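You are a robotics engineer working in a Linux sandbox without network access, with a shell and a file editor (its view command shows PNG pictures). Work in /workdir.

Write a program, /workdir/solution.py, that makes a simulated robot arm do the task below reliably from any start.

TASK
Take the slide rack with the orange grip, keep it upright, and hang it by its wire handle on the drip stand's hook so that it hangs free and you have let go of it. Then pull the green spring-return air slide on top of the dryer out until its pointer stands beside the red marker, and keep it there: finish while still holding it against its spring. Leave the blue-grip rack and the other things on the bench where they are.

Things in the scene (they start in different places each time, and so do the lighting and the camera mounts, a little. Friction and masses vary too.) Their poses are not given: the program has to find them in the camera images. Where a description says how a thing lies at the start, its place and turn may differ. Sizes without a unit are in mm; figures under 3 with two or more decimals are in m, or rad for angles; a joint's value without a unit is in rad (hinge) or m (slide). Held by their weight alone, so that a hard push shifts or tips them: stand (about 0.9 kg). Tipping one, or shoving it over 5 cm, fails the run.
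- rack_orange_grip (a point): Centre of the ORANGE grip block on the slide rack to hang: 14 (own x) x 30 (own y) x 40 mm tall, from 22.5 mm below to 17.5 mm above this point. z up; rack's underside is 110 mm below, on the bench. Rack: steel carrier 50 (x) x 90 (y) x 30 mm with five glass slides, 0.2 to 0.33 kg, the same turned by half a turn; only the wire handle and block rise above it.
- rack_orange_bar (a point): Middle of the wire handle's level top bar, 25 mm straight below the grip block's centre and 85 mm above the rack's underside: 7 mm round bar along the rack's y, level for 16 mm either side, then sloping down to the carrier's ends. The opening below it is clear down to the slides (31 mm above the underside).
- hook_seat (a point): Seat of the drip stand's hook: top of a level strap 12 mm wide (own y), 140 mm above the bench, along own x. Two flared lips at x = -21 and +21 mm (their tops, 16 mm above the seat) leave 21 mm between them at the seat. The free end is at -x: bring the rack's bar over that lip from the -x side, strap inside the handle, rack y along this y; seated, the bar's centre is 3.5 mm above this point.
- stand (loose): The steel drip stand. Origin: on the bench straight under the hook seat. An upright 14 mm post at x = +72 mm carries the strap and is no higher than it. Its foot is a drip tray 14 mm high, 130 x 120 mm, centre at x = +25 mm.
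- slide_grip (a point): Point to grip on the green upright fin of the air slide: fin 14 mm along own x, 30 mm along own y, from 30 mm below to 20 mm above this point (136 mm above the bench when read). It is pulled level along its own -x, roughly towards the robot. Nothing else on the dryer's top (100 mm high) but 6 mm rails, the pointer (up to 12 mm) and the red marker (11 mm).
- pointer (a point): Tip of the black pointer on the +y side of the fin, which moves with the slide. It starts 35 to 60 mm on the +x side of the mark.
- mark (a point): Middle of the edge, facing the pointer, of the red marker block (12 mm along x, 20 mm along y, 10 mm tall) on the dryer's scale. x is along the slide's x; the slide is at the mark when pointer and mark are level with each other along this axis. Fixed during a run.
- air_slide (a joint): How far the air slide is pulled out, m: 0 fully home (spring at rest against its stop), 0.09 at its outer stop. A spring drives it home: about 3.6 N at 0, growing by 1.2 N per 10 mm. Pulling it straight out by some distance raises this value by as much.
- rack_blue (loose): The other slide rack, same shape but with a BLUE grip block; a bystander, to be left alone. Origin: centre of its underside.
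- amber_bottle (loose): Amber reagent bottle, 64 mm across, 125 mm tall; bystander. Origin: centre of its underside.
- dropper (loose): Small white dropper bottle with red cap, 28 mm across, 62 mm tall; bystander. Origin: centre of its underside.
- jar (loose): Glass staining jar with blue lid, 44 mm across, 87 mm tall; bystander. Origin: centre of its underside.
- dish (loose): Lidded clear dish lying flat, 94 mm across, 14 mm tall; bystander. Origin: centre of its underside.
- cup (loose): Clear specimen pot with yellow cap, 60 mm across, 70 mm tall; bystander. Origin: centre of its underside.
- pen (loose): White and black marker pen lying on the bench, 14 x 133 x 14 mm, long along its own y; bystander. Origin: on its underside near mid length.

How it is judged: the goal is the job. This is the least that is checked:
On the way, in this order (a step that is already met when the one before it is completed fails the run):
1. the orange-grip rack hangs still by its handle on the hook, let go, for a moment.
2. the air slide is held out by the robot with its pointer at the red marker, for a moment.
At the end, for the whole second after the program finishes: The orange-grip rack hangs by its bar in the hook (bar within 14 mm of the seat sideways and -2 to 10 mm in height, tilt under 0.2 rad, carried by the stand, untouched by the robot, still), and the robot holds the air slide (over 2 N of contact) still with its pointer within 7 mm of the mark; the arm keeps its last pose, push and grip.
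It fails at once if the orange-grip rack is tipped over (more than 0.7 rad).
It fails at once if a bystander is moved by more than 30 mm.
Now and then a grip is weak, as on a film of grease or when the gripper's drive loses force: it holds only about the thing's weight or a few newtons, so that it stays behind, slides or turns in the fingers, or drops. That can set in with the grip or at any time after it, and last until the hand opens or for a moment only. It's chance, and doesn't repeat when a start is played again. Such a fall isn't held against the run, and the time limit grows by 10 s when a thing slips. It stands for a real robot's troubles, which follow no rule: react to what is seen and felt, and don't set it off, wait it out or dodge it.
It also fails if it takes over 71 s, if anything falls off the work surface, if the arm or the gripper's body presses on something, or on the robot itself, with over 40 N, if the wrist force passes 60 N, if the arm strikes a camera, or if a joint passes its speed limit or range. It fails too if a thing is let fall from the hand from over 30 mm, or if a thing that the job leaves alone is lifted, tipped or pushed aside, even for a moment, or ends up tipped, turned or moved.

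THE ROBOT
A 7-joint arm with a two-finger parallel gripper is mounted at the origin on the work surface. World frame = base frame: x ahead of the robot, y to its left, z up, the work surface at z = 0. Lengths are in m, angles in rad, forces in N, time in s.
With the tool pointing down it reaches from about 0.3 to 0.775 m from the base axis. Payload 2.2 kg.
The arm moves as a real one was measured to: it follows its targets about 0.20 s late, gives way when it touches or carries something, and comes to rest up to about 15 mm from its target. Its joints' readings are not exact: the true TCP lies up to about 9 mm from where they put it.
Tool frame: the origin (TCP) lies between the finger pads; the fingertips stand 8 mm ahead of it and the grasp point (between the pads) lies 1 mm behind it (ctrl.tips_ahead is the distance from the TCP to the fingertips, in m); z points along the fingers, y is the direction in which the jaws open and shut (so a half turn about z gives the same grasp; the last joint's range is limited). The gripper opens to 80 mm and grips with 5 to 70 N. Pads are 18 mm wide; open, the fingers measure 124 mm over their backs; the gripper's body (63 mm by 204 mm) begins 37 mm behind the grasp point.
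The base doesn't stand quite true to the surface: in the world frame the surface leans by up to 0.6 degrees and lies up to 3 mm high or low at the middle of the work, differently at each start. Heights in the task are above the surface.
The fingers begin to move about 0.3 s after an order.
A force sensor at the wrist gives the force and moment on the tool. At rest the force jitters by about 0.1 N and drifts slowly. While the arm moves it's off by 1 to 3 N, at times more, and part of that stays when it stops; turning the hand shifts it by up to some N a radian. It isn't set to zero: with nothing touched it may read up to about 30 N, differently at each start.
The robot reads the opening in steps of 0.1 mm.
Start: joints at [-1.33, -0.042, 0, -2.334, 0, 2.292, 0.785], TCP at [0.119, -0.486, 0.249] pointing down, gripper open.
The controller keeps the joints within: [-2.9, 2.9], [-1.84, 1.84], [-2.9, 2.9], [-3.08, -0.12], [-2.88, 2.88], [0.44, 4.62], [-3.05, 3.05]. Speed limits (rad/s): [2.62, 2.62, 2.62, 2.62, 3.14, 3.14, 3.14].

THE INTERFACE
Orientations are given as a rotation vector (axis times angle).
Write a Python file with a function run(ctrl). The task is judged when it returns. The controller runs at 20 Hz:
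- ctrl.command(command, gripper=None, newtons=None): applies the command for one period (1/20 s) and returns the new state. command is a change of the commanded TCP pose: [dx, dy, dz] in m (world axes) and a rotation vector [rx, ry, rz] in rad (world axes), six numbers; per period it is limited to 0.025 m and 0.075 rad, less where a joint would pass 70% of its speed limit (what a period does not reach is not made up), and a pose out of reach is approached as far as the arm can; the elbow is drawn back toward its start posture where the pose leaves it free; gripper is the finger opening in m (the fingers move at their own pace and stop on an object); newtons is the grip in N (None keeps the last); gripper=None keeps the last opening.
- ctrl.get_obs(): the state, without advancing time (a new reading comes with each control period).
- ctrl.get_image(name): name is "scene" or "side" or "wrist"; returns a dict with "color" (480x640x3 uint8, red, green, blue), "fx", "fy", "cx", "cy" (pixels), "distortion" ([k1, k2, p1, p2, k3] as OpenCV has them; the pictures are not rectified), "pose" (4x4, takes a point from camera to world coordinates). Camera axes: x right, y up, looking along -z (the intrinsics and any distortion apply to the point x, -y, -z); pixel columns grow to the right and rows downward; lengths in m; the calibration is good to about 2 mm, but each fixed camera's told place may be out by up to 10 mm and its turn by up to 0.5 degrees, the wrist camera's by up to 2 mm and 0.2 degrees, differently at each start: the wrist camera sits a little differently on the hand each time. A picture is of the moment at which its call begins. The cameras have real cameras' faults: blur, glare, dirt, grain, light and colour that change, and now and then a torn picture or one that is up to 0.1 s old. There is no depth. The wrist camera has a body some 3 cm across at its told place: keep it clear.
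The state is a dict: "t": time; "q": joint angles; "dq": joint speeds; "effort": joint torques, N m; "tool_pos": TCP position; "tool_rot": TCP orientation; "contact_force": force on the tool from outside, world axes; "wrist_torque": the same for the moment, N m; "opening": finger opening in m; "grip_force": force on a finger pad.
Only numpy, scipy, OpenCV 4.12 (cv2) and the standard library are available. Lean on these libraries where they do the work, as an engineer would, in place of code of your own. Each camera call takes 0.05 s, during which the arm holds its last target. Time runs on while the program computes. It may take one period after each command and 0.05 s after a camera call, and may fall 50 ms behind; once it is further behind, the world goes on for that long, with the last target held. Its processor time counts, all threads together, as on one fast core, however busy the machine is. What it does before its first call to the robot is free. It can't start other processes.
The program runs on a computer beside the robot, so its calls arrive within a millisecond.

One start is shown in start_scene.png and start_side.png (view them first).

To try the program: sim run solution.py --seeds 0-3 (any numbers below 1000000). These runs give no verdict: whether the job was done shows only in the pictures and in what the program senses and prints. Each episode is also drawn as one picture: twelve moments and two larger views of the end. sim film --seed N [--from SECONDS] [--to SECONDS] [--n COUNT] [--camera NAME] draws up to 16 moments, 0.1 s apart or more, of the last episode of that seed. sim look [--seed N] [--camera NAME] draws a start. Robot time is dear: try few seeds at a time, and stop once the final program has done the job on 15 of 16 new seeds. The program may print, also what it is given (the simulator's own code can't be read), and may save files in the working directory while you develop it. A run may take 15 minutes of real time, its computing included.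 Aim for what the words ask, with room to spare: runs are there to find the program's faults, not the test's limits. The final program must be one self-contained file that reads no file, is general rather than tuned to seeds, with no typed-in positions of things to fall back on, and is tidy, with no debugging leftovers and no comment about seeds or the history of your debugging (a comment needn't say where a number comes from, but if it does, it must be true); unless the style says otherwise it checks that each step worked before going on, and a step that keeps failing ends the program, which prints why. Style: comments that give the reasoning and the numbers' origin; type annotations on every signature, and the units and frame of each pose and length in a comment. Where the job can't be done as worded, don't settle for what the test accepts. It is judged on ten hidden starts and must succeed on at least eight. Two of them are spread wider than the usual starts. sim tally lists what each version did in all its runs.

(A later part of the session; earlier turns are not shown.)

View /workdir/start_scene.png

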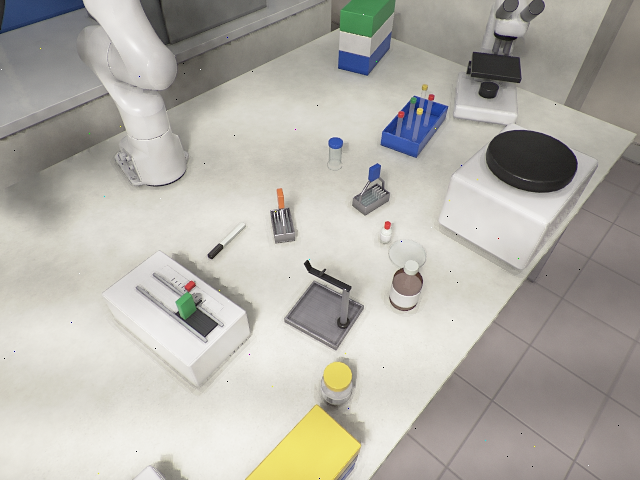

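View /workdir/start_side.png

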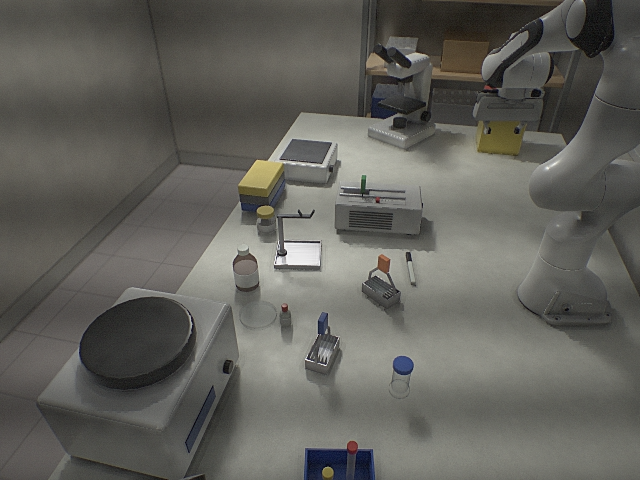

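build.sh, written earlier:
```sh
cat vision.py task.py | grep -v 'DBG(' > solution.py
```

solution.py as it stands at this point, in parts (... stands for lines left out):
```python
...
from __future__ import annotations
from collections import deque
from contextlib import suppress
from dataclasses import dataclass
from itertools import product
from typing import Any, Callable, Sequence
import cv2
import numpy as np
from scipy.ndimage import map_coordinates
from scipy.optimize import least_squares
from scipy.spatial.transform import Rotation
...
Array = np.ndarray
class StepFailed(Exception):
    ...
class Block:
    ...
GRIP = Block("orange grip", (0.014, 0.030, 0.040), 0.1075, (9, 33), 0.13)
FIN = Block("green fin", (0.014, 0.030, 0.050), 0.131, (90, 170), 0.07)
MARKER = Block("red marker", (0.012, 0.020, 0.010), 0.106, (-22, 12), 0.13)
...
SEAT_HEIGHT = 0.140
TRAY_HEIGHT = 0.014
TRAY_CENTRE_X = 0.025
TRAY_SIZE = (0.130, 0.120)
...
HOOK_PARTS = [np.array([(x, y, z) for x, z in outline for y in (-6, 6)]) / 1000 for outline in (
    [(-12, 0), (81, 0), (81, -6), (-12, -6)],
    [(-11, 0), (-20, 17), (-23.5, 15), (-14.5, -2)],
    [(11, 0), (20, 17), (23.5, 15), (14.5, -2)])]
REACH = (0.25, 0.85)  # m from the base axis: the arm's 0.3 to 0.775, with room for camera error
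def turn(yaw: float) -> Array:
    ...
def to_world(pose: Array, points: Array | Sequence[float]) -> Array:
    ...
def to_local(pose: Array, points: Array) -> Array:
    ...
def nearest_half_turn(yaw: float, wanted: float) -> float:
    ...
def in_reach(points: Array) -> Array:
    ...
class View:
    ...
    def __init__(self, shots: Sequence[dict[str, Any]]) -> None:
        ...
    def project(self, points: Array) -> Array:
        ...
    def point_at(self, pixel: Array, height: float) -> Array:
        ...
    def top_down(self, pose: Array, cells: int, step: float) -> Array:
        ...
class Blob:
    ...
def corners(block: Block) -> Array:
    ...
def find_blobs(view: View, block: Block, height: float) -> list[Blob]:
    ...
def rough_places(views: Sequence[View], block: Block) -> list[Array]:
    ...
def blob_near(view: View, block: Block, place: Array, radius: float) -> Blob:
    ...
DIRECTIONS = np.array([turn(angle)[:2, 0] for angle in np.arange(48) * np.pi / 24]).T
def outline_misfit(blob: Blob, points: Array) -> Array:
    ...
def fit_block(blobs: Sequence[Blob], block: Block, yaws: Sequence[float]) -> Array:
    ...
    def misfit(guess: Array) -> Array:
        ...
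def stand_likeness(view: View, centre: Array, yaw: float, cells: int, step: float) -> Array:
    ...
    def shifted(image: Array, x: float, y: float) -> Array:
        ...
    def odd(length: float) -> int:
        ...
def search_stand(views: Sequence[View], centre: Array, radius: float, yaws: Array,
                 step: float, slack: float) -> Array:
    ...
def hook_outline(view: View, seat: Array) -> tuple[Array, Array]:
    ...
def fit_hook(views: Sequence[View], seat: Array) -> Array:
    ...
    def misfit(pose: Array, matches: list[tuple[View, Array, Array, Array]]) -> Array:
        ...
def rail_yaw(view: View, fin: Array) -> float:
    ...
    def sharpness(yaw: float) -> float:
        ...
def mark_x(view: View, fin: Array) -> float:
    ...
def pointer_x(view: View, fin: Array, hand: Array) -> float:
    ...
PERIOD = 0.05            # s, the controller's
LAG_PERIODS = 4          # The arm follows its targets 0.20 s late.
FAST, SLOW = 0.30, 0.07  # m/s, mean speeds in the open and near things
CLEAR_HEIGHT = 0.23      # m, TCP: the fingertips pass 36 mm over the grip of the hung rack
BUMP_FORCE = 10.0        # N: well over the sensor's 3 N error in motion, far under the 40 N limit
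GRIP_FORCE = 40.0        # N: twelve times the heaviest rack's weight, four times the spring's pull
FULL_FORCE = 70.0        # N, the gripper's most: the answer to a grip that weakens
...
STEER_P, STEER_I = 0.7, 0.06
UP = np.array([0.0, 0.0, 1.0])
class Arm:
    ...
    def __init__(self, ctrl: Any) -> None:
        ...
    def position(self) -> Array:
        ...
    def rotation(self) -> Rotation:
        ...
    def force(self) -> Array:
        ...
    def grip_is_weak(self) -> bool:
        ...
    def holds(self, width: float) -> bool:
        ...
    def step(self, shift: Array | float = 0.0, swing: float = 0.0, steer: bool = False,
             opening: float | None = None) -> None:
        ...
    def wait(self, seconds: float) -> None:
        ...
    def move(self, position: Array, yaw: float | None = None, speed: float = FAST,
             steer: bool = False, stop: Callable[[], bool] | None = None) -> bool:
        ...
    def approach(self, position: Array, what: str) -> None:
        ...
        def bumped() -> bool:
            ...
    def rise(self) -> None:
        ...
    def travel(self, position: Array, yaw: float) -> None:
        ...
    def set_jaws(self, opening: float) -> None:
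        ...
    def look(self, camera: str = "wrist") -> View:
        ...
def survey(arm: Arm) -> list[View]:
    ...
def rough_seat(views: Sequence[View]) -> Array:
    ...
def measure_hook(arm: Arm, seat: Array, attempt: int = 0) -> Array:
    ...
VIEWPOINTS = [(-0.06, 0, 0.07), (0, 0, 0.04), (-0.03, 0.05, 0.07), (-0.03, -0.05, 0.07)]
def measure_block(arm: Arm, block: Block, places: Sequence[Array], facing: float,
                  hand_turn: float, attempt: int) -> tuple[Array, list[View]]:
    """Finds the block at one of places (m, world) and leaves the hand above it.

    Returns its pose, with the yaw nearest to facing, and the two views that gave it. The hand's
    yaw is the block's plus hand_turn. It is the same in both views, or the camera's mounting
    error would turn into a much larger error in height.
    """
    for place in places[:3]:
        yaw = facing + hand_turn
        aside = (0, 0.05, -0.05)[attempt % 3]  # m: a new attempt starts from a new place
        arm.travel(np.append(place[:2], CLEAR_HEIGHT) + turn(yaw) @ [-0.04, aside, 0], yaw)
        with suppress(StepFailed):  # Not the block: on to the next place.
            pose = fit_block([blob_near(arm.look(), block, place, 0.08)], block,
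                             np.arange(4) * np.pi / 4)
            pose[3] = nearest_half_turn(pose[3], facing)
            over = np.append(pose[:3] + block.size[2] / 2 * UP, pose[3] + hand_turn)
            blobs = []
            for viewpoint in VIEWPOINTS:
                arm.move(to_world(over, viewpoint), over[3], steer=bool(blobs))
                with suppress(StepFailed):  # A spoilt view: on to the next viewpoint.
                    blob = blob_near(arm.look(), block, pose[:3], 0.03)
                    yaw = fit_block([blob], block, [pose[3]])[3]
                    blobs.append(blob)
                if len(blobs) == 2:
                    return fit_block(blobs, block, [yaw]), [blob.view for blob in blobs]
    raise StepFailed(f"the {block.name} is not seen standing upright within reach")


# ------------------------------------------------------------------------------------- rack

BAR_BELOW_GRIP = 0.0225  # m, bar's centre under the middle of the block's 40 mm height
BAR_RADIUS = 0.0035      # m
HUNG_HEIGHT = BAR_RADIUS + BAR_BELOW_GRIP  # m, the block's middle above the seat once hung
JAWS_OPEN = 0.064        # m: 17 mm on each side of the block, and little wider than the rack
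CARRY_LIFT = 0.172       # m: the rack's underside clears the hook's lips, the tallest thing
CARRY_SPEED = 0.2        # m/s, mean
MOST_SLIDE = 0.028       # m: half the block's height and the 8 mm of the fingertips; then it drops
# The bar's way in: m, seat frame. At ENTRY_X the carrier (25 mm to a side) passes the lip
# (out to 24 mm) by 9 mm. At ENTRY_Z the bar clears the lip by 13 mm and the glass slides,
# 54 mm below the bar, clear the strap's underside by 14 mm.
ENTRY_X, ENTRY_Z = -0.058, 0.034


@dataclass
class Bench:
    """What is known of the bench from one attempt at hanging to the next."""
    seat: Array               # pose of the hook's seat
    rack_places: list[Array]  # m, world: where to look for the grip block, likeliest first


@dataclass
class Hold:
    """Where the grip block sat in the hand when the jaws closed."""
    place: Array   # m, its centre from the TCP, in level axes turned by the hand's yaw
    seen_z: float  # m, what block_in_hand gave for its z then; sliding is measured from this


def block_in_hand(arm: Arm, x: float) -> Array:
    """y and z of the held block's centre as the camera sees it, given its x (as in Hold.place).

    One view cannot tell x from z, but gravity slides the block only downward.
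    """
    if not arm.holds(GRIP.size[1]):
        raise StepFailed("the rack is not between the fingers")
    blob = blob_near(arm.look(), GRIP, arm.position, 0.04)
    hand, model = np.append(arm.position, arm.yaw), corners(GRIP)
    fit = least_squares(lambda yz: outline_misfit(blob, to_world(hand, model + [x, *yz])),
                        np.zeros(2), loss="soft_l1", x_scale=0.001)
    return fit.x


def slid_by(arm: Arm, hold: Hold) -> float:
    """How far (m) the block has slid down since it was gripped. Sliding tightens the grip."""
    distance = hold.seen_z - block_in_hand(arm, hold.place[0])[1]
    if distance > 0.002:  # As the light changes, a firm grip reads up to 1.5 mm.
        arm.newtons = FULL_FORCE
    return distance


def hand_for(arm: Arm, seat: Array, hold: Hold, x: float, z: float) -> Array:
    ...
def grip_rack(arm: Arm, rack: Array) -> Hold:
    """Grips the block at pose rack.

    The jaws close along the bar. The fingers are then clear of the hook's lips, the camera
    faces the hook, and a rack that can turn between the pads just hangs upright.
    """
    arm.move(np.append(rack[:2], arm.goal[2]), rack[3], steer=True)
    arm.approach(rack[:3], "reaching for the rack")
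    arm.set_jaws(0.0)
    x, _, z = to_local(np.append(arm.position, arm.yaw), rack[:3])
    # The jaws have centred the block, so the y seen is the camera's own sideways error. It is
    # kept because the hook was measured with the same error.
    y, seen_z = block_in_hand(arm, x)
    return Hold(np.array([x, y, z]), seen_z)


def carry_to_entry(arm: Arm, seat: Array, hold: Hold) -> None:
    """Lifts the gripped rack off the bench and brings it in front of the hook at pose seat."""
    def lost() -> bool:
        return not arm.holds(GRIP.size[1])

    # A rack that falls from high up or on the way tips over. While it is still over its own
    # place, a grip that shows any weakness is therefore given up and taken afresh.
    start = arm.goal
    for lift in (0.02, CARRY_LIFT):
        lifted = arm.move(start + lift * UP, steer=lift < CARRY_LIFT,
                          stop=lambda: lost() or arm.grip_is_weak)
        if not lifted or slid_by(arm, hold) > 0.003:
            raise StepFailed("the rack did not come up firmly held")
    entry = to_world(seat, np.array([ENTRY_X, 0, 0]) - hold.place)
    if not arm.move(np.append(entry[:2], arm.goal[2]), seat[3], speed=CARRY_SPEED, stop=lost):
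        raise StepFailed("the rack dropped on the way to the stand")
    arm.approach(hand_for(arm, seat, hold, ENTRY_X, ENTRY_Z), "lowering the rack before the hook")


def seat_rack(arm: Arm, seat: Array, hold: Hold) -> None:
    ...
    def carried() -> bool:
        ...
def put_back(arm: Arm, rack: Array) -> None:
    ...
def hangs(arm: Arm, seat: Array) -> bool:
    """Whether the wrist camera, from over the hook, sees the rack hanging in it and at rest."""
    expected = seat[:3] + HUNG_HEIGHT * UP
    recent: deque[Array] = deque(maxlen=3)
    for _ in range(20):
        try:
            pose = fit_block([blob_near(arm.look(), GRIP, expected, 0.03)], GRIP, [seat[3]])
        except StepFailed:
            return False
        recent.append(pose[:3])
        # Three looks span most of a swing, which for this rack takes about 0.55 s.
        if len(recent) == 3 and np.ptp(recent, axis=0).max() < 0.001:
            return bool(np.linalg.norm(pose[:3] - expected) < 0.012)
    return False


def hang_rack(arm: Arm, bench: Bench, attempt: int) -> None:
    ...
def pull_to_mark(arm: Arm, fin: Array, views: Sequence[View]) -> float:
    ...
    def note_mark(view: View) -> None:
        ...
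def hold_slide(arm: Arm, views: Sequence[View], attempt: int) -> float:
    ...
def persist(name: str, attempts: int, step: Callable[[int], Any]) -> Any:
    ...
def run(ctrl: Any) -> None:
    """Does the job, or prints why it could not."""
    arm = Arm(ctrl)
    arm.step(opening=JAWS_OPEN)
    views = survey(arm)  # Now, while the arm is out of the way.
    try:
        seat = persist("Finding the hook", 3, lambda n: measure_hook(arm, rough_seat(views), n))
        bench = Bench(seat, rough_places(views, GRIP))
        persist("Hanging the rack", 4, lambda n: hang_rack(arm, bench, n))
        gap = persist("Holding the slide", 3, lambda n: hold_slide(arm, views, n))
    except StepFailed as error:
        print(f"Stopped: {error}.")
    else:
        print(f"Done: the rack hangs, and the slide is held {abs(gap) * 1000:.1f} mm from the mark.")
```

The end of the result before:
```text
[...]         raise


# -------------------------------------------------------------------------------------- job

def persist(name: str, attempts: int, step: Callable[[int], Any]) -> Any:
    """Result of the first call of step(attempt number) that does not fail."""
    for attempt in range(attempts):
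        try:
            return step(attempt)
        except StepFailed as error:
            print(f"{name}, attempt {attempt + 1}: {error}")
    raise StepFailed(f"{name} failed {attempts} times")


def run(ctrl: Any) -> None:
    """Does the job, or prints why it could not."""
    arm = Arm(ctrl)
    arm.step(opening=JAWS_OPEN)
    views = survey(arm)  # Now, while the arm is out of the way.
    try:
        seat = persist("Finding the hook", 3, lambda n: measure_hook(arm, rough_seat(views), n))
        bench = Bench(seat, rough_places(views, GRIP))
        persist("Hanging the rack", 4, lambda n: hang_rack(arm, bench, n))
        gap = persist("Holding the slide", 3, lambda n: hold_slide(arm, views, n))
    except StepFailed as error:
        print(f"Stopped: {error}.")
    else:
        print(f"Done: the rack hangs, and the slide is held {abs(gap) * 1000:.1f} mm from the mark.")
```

```bash
cd /workdir; python3 - <<'E'
def rep(a,b):
    global s
    assert a in s,a
    s=s.replace(a,b)
s=open('task.py').read()
rep('''sliding is measured from this
''','''sliding is measured from this
    slid: float = 0.0  # m, how far down it had slid when last seen
''')
rep('''    if not arm.holds(GRIP.size[1]):
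        raise StepFailed("the rack is not between the fingers")
    blob =''','''    blob =''')
rep('''    distance = hold.seen_z - block_in_hand(arm, hold.place[0])[1]
    if distance > 0.002:''','''    with suppress(StepFailed):  # If this view is spoilt, the last reading stands.
        hold.slid = hold.seen_z - block_in_hand(arm, hold.place[0])[1]
    if not arm.holds(GRIP.size[1]):
        raise StepFailed("the rack slipped out of the fingers")
    if hold.slid > 0.002:''')
rep("    return distance\n","    return hold.slid\n")
rep('''    x, _, z = to_local(''','''    if not arm.holds(GRIP.size[1]):
        raise StepFailed("the fingers did not close on the grip block")
    x, _, z = to_local(''')
rep("which for this rack takes about 0.55 s.","which takes 0.55 s for a pendulum of some 75 mm.")
rep('Done: the rack hangs, and the slide','Done: the rack hangs and the slide')
rep("A rack that falls from high up or on the way tips over. While it is still over its own\n    # place, a grip","A rack that falls on the way is likely to tip over. While it is still over its own\n    # place, a grip")
open('task.py','w').write(s)
E
sh build.sh; python3 -m pyflakes solution.py; sim run solution.py --seeds 1000-1007 | tee fin1.log
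cat > ends.py <<'E'
import sys,re,cv2,numpy as np
O=[]
for s,p in re.findall(r'seed (\d+) drawn, picture: (\S+)',open(sys.argv[1]).read()):
    m=cv2.imread(p);e=m[675:];t=np.hstack([cv2.resize(m[:225,:300],(400,300)),cv2.resize(m[450:675,900:],(400,300)),e[100:400,220:420],cv2.resize(e[120:400,740:1100],(386,300))]);cv2.putText(t,s,(5,290),0,.8,(0,255,255),2);O.append(t)
cv2.imwrite('a.png',np.vstack(O[:4]));cv2.imwrite('b.png',np.vstack(O[4:]))
E
python3 ends.py fin1.log
```

View /workdir/a.png

View /workdir/b.png

```text
seed 1000: ran (38.67 s, 0.57 s of it while the program computed)
  peaks (forces smoothed over 0.04 s; joint_speed as a share of its limit): {'wrist_N': 9.41, 'joint_speed': 0.58}
  printed:
    Done: the rack hangs and the slide is held 0.6 mm from the mark.
seed 1001: ran (38.91 s, 0.51 s of it while the program computed)
  peaks (forces smoothed over 0.04 s; joint_speed as a share of its limit): {'wrist_N': 10.6, 'joint_speed': 0.59}
  printed:
    Done: the rack hangs and the slide is held 0.5 mm from the mark.
seed 1002: ran (38.28 s, 0.53 s of it while the program computed)
  peaks (forces smoothed over 0.04 s; joint_speed as a share of its limit): {'wrist_N': 8.82, 'joint_speed': 0.55}
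  printed:
    Done: the rack hangs and the slide is held 0.4 mm from the mark.
seed 1003: ran (37.82 s, 0.57 s of it while the program computed)
  peaks (forces smoothed over 0.04 s; joint_speed as a share of its limit): {'wrist_N': 10.02, 'joint_speed': 0.58}
  printed:
    Done: the rack hangs and the slide is held 0.7 mm from the mark.
seed 1004: ran (40.06 s, 0.56 s of it while the program computed)
  peaks (forces smoothed over 0.04 s; joint_speed as a share of its limit): {'wrist_N': 10.24, 'joint_speed': 0.5}
  printed:
    Done: the rack hangs and the slide is held 0.4 mm from the mark.
seed 1005: ran (38.38 s, 0.63 s of it while the program computed)
  peaks (forces smoothed over 0.04 s; joint_speed as a share of its limit): {'wrist_N': 10.72, 'joint_speed': 0.59}
  printed:
    Done: the rack hangs and the slide is held 0.4 mm from the mark.
seed 1006: ran (50.13 s, 0.53 s of it while the program computed)
  peaks (forces smoothed over 0.04 s; joint_speed as a share of its limit): {'wrist_N': 9.0, 'joint_speed': 0.54}
  printed:
    Hanging the rack, attempt 1: the rack did not come up firmly held
    Done: the rack hangs and the slide is held 0.4 mm from the mark.
seed 1007: ran (37.51 s, 0.56 s of it while the program computed)
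  peaks (forces smoothed over 0.04 s; joint_speed as a share of its limit): {'wrist_N': 10.12, 'joint_speed': 0.54}
  printed:
    Done: the rack hangs and the slide is held 0.7 mm from the mark.
seed 1000 drawn, picture: /workdir/pics/film_61_1000.png
seed 1001 drawn, picture: /workdir/pics/film_61_1001.png
seed 1002 drawn, picture: /workdir/pics/film_61_1002.png
seed 1003 drawn, picture: /workdir/pics/film_61_1003.png
seed 1004 drawn, picture: /workdir/pics/film_61_1004.png
seed 1005 drawn, picture: /workdir/pics/film_61_1005.png
seed 1006 drawn, picture: /workdir/pics/film_61_1006.png
seed 1007 drawn, picture: /workdir/pics/film_61_1007.png
8 run
```

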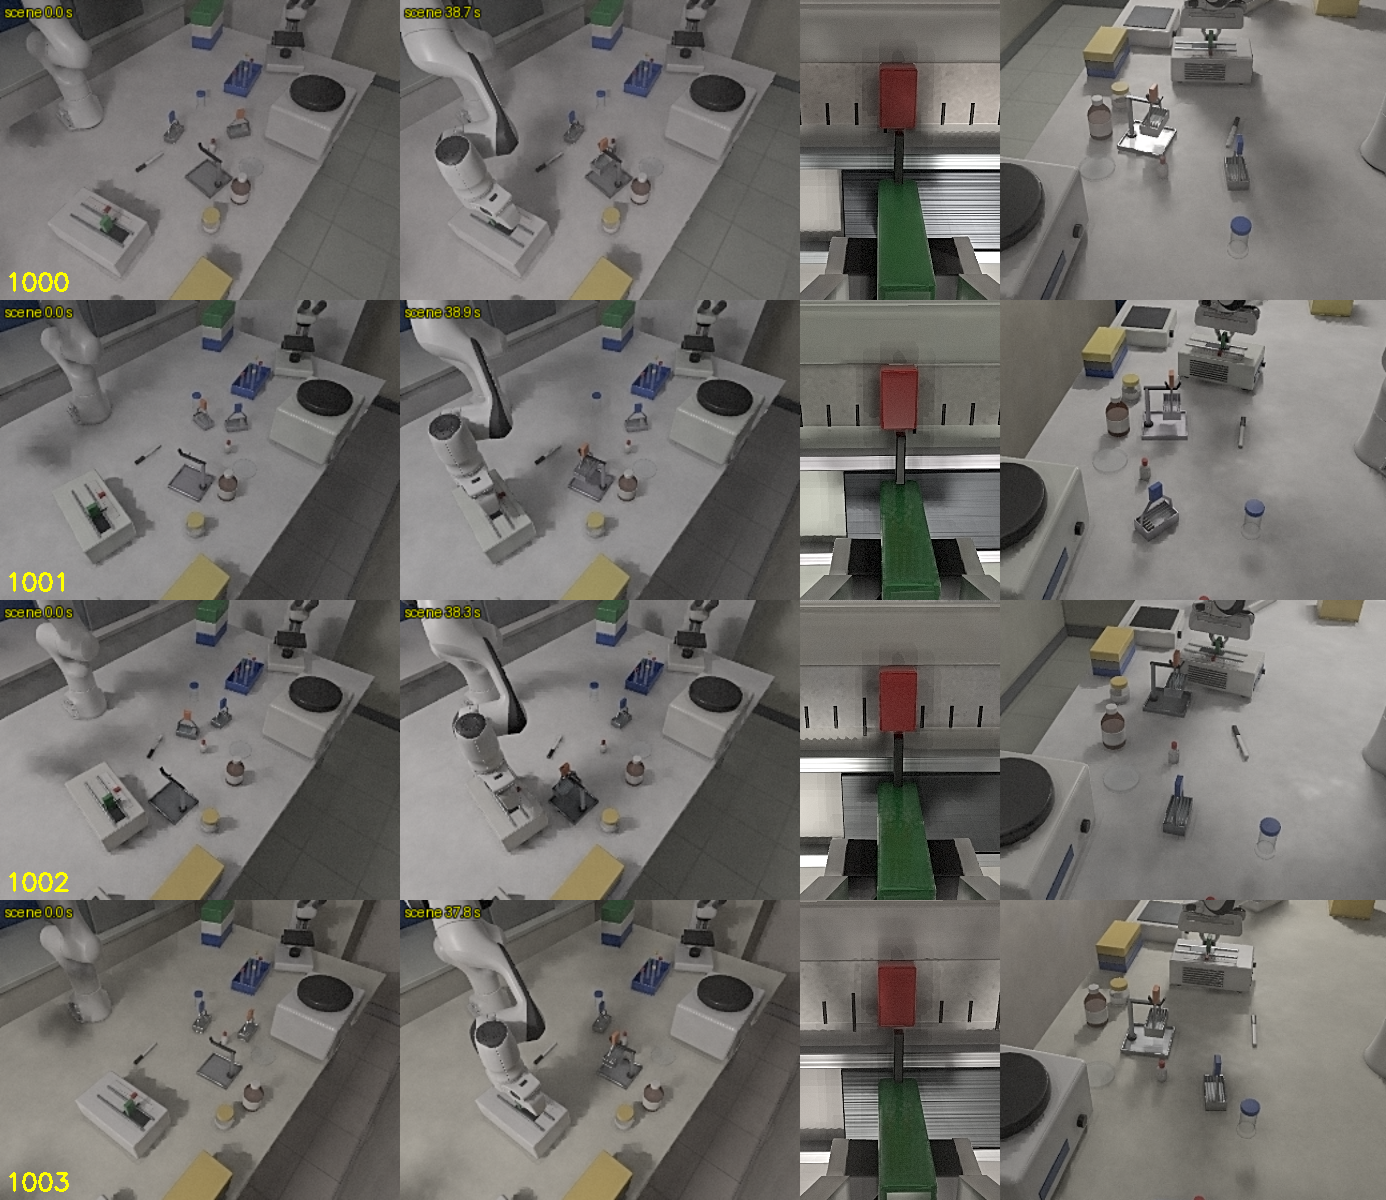

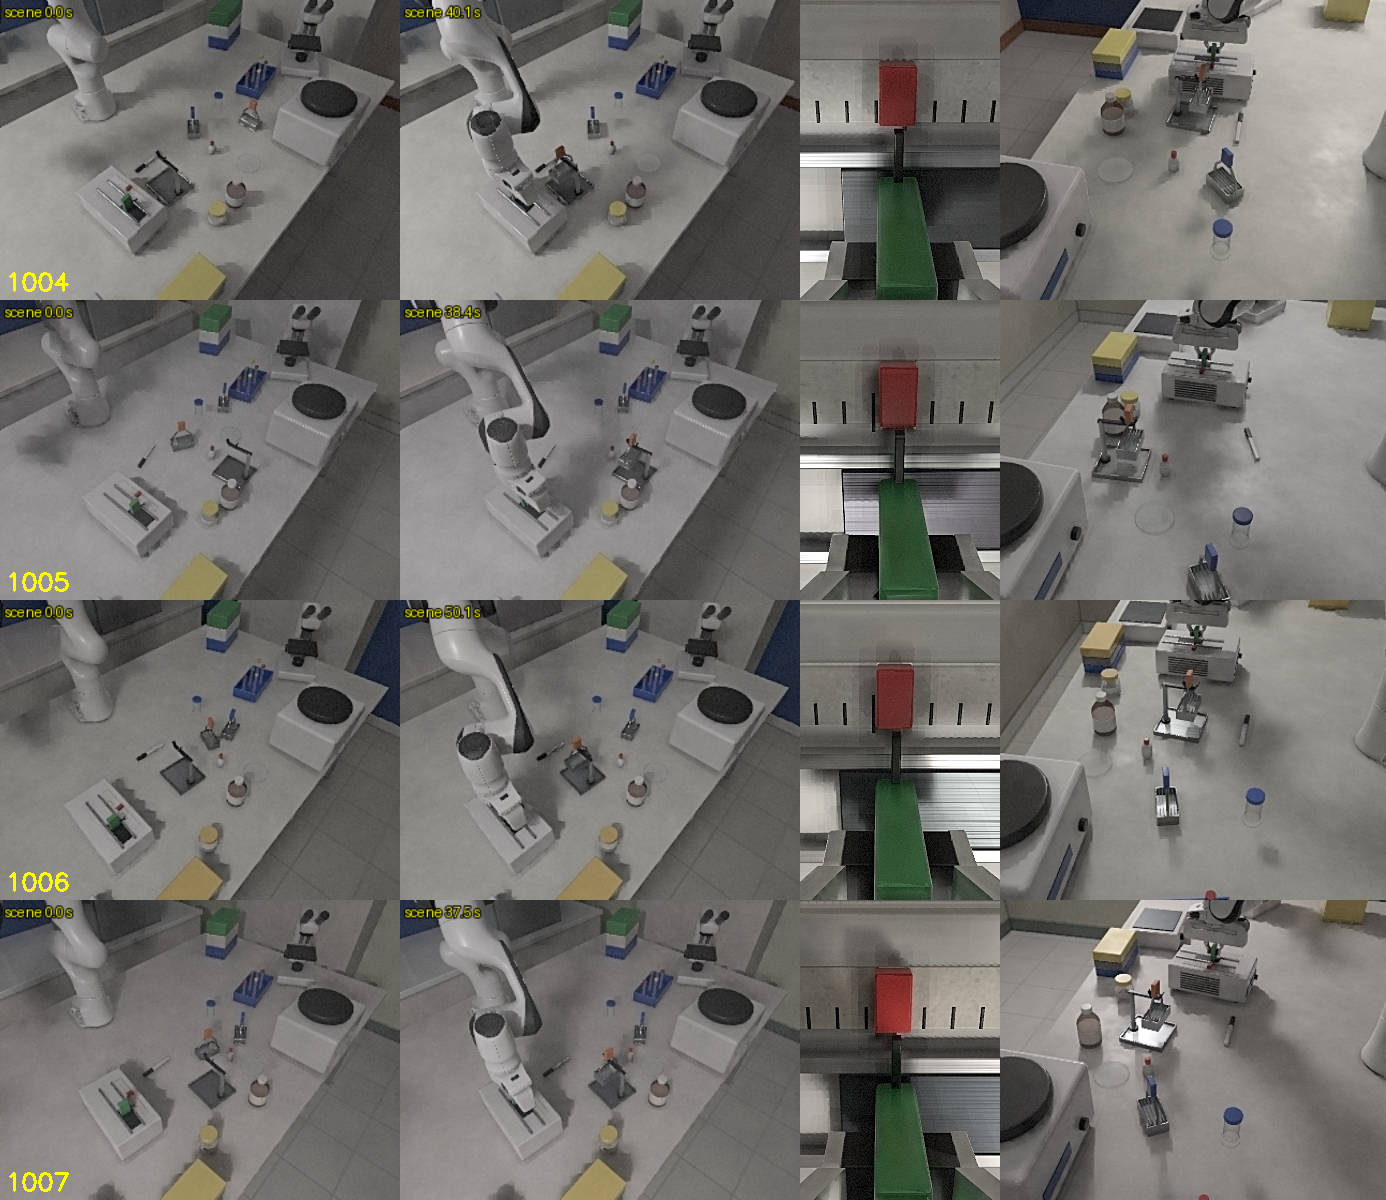

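```bash
cd /workdir; sim run solution.py --seeds 1008-1015 | tee fin2.log | grep -v -e drawn -e printed:; python3 ends.py fin2.log; sim film --seed 1006 --from 11 --to 19 --n 12 --camera wrist
```

View /workdir/a.png

View /workdir/b.png

```text
seed 1008: ran (38.78 s, 0.63 s of it while the program computed)
  peaks (forces smoothed over 0.04 s; joint_speed as a share of its limit): {'wrist_N': 10.56, 'joint_speed': 0.59}
    Done: the rack hangs and the slide is held 0.4 mm from the mark.
seed 1009: ran (40.3 s, 0.5 s of it while the program computed)
  peaks (forces smoothed over 0.04 s; joint_speed as a share of its limit): {'wrist_N': 11.07, 'joint_speed': 0.58}
    Done: the rack hangs and the slide is held 0.8 mm from the mark.
seed 1010: ran (38.84 s, 0.54 s of it while the program computed)
  peaks (forces smoothed over 0.04 s; joint_speed as a share of its limit): {'wrist_N': 10.92, 'joint_speed': 0.61}
    Done: the rack hangs and the slide is held 0.5 mm from the mark.
seed 1011: ran (39.53 s, 0.58 s of it while the program computed)
  peaks (forces smoothed over 0.04 s; joint_speed as a share of its limit): {'wrist_N': 8.1, 'joint_speed': 0.52}
    Done: the rack hangs and the slide is held 0.8 mm from the mark.
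seed 1012: ran (38.51 s, 0.56 s of it while the program computed)
  peaks (forces smoothed over 0.04 s; joint_speed as a share of its limit): {'wrist_N': 8.34, 'joint_speed': 0.54}
    Done: the rack hangs and the slide is held 0.4 mm from the mark.
seed 1013: ran (39.37 s, 0.62 s of it while the program computed)
  peaks (forces smoothed over 0.04 s; joint_speed as a share of its limit): {'wrist_N': 8.94, 'joint_speed': 0.6}
    Done: the rack hangs and the slide is held 0.1 mm from the mark.
seed 1014: ran (40.52 s, 0.62 s of it while the program computed)
  peaks (forces smoothed over 0.04 s; joint_speed as a share of its limit): {'wrist_N': 9.28, 'joint_speed': 0.54}
    Done: the rack hangs and the slide is held 0.5 mm from the mark.
seed 1015: ran (38.52 s, 0.62 s of it while the program computed)
  peaks (forces smoothed over 0.04 s; joint_speed as a share of its limit): {'wrist_N': 11.05, 'joint_speed': 0.59}
    Done: the rack hangs and the slide is held 0.7 mm from the mark.
8 run
picture: /workdir/pics/part_0_1006.png
```

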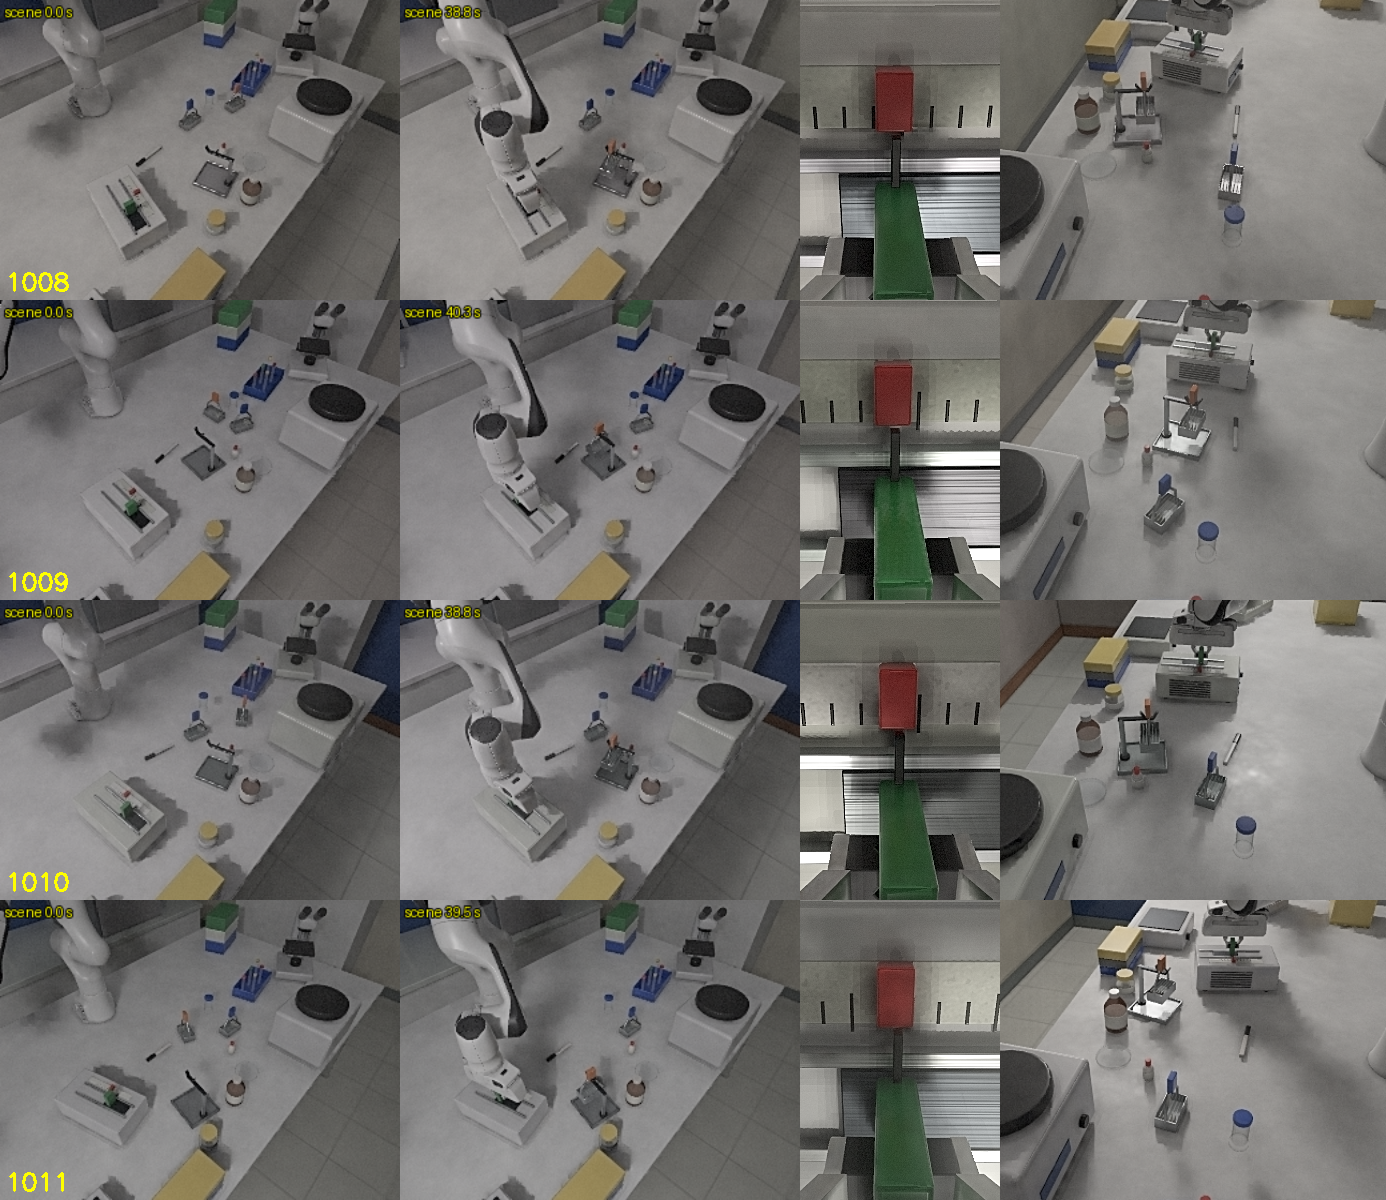

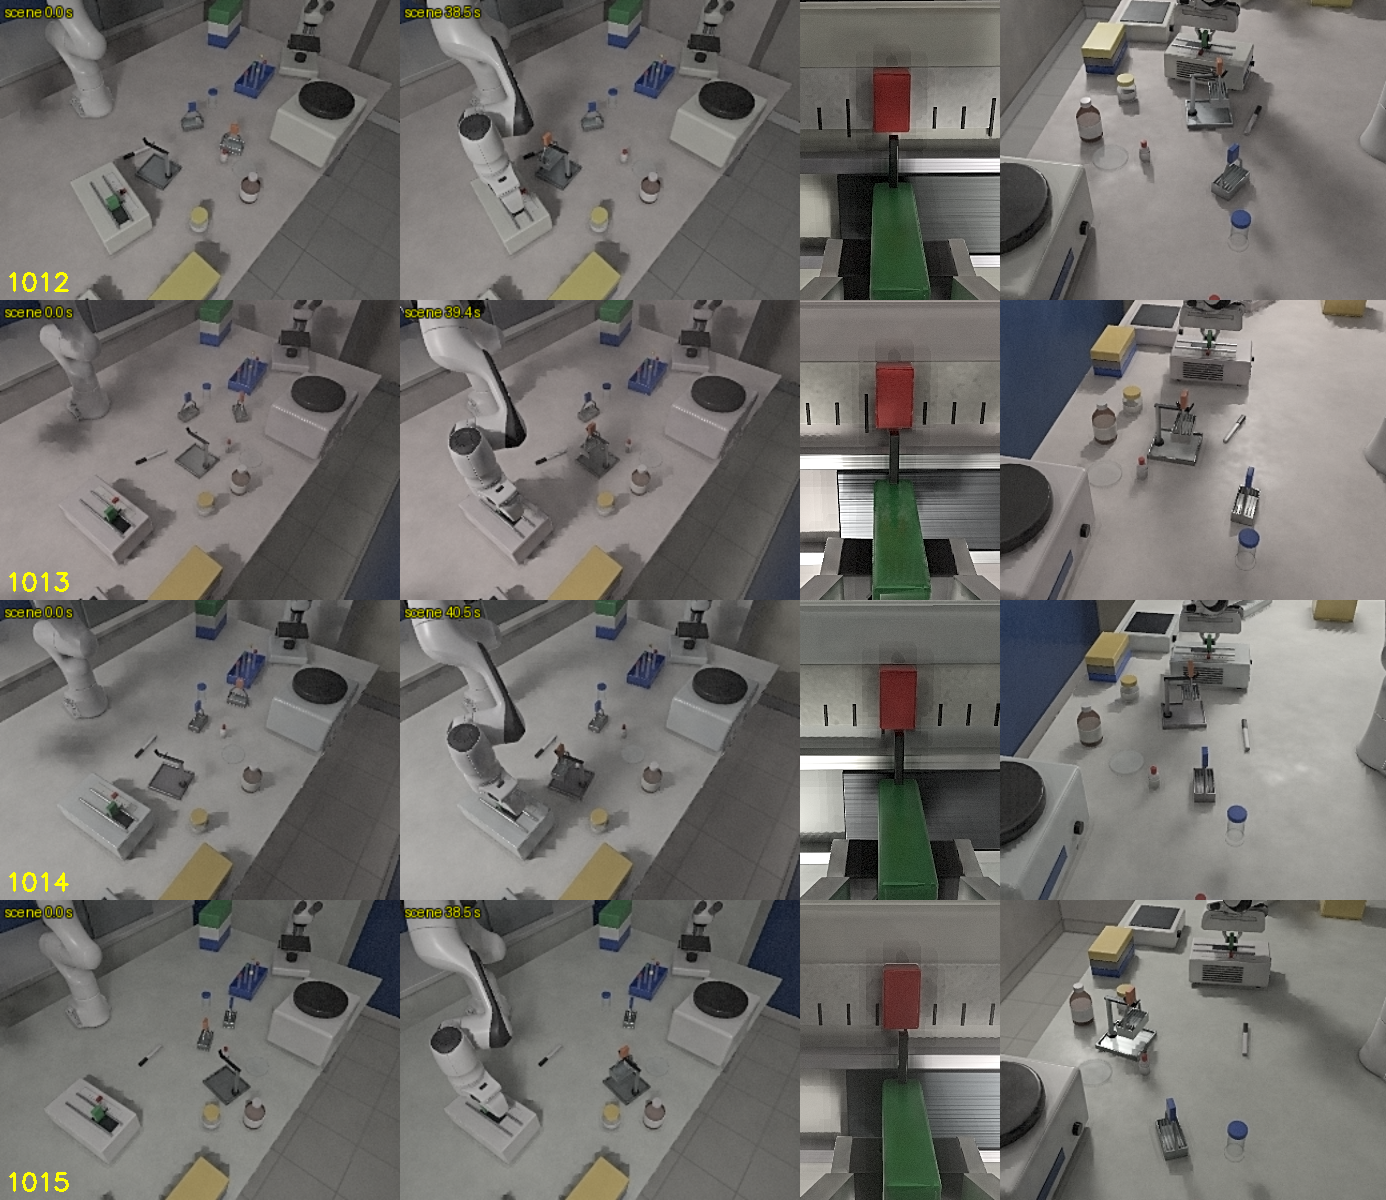

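View /workdir/pics/part_0_1006.png

```bash
cd /workdir; sim tally solution.py; grep -n -i -E 'DBG|seed|pickle|open\(' solution.py; grep -n -E '^(import|from)' solution.py
```

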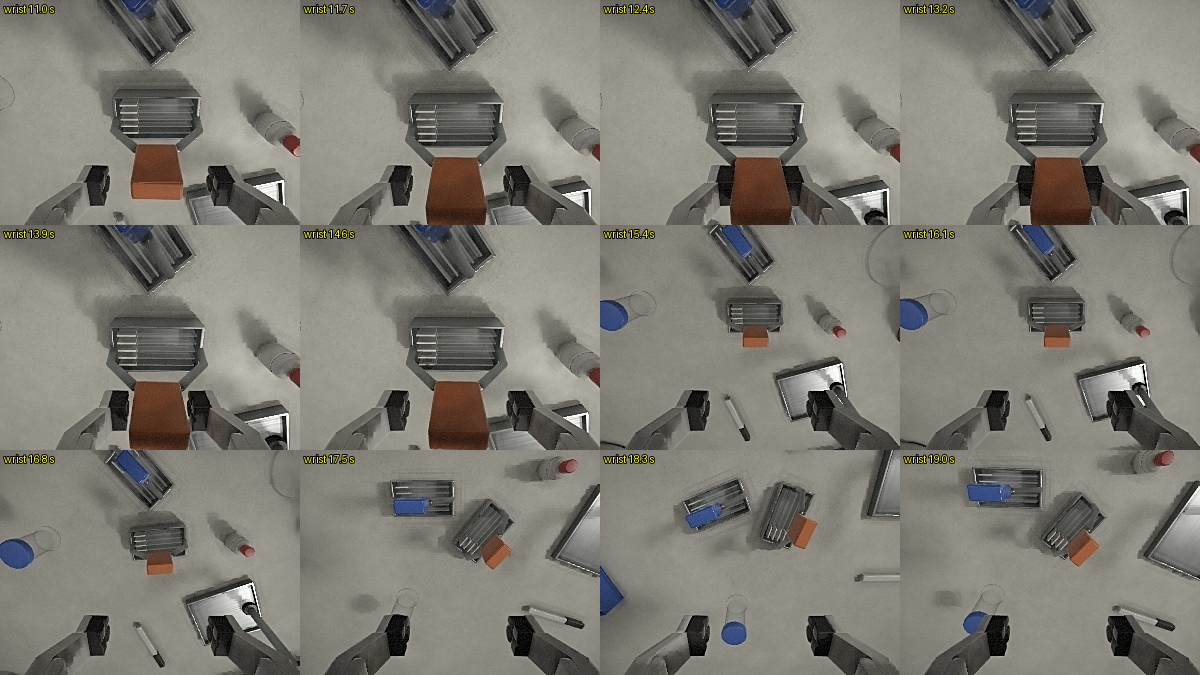

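```text
versions 1-6: 30 runs
version 7, dev.py: 8 runs, on seeds 8-15; peak wrist force 12 N, highest fall 0 mm, largest shift of a thing to be left alone 0 mm
version 8, dev.py: 6 runs, on seeds 9,16-20; peak wrist force 11 N, highest fall 0 mm, largest shift of a thing to be left alone 0 mm
version 9, dev.py: 1 runs, on seeds 21; peak wrist force 9 N, highest fall 45 mm, largest shift of a thing to be left alone 0 mm
version 10, dev.py: 1 runs, on seeds 22; peak wrist force 4 N, highest fall 128 mm, largest shift of a thing to be left alone 0 mm
version 11, dev.py: 1 runs, on seeds 23; peak wrist force 4 N, highest fall 53 mm, largest shift of a thing to be left alone 8 mm
version 12, dev.py: 1 runs, on seeds 24; peak wrist force 16 N, highest fall 12 mm, largest shift of a thing to be left alone 0 mm
version 13, dev.py: 1 runs, on seeds 24; peak wrist force 9 N, highest fall 14 mm, largest shift of a thing to be left alone 0 mm
version 14, dev.py: 1 runs, on seeds 25; peak wrist force 11 N, highest fall 0 mm, largest shift of a thing to be left alone 0 mm
version 15, dev.py: 1 runs, on seeds 26; peak wrist force 4 N, highest fall 0 mm, largest shift of a thing to be left alone 0 mm
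version 16, dev.py: 1 runs, on seeds 26; peak wrist force 4 N, highest fall 0 mm, largest shift of a thing to be left alone 0 mm
version 17, dev.py: 1 runs, on seeds 25; peak wrist force 11 N, highest fall 0 mm, largest shift of a thing to be left alone 0 mm
version 18, solution.py as it stands: 16 runs, on seeds 1000-1015; peak wrist force 11 N, highest fall 0 mm, largest shift of a thing to be left alone 0 mm
10:from __future__ import annotations
12:from collections import deque
13:from contextlib import suppress
14:from dataclasses import dataclass
15:from itertools import product
16:from typing import Any, Callable, Sequence
18:import cv2
19:import numpy as np
20:from scipy.ndimage import map_coordinates
21:from scipy.optimize import least_squares
22:from scipy.spatial.transform import Rotation
```

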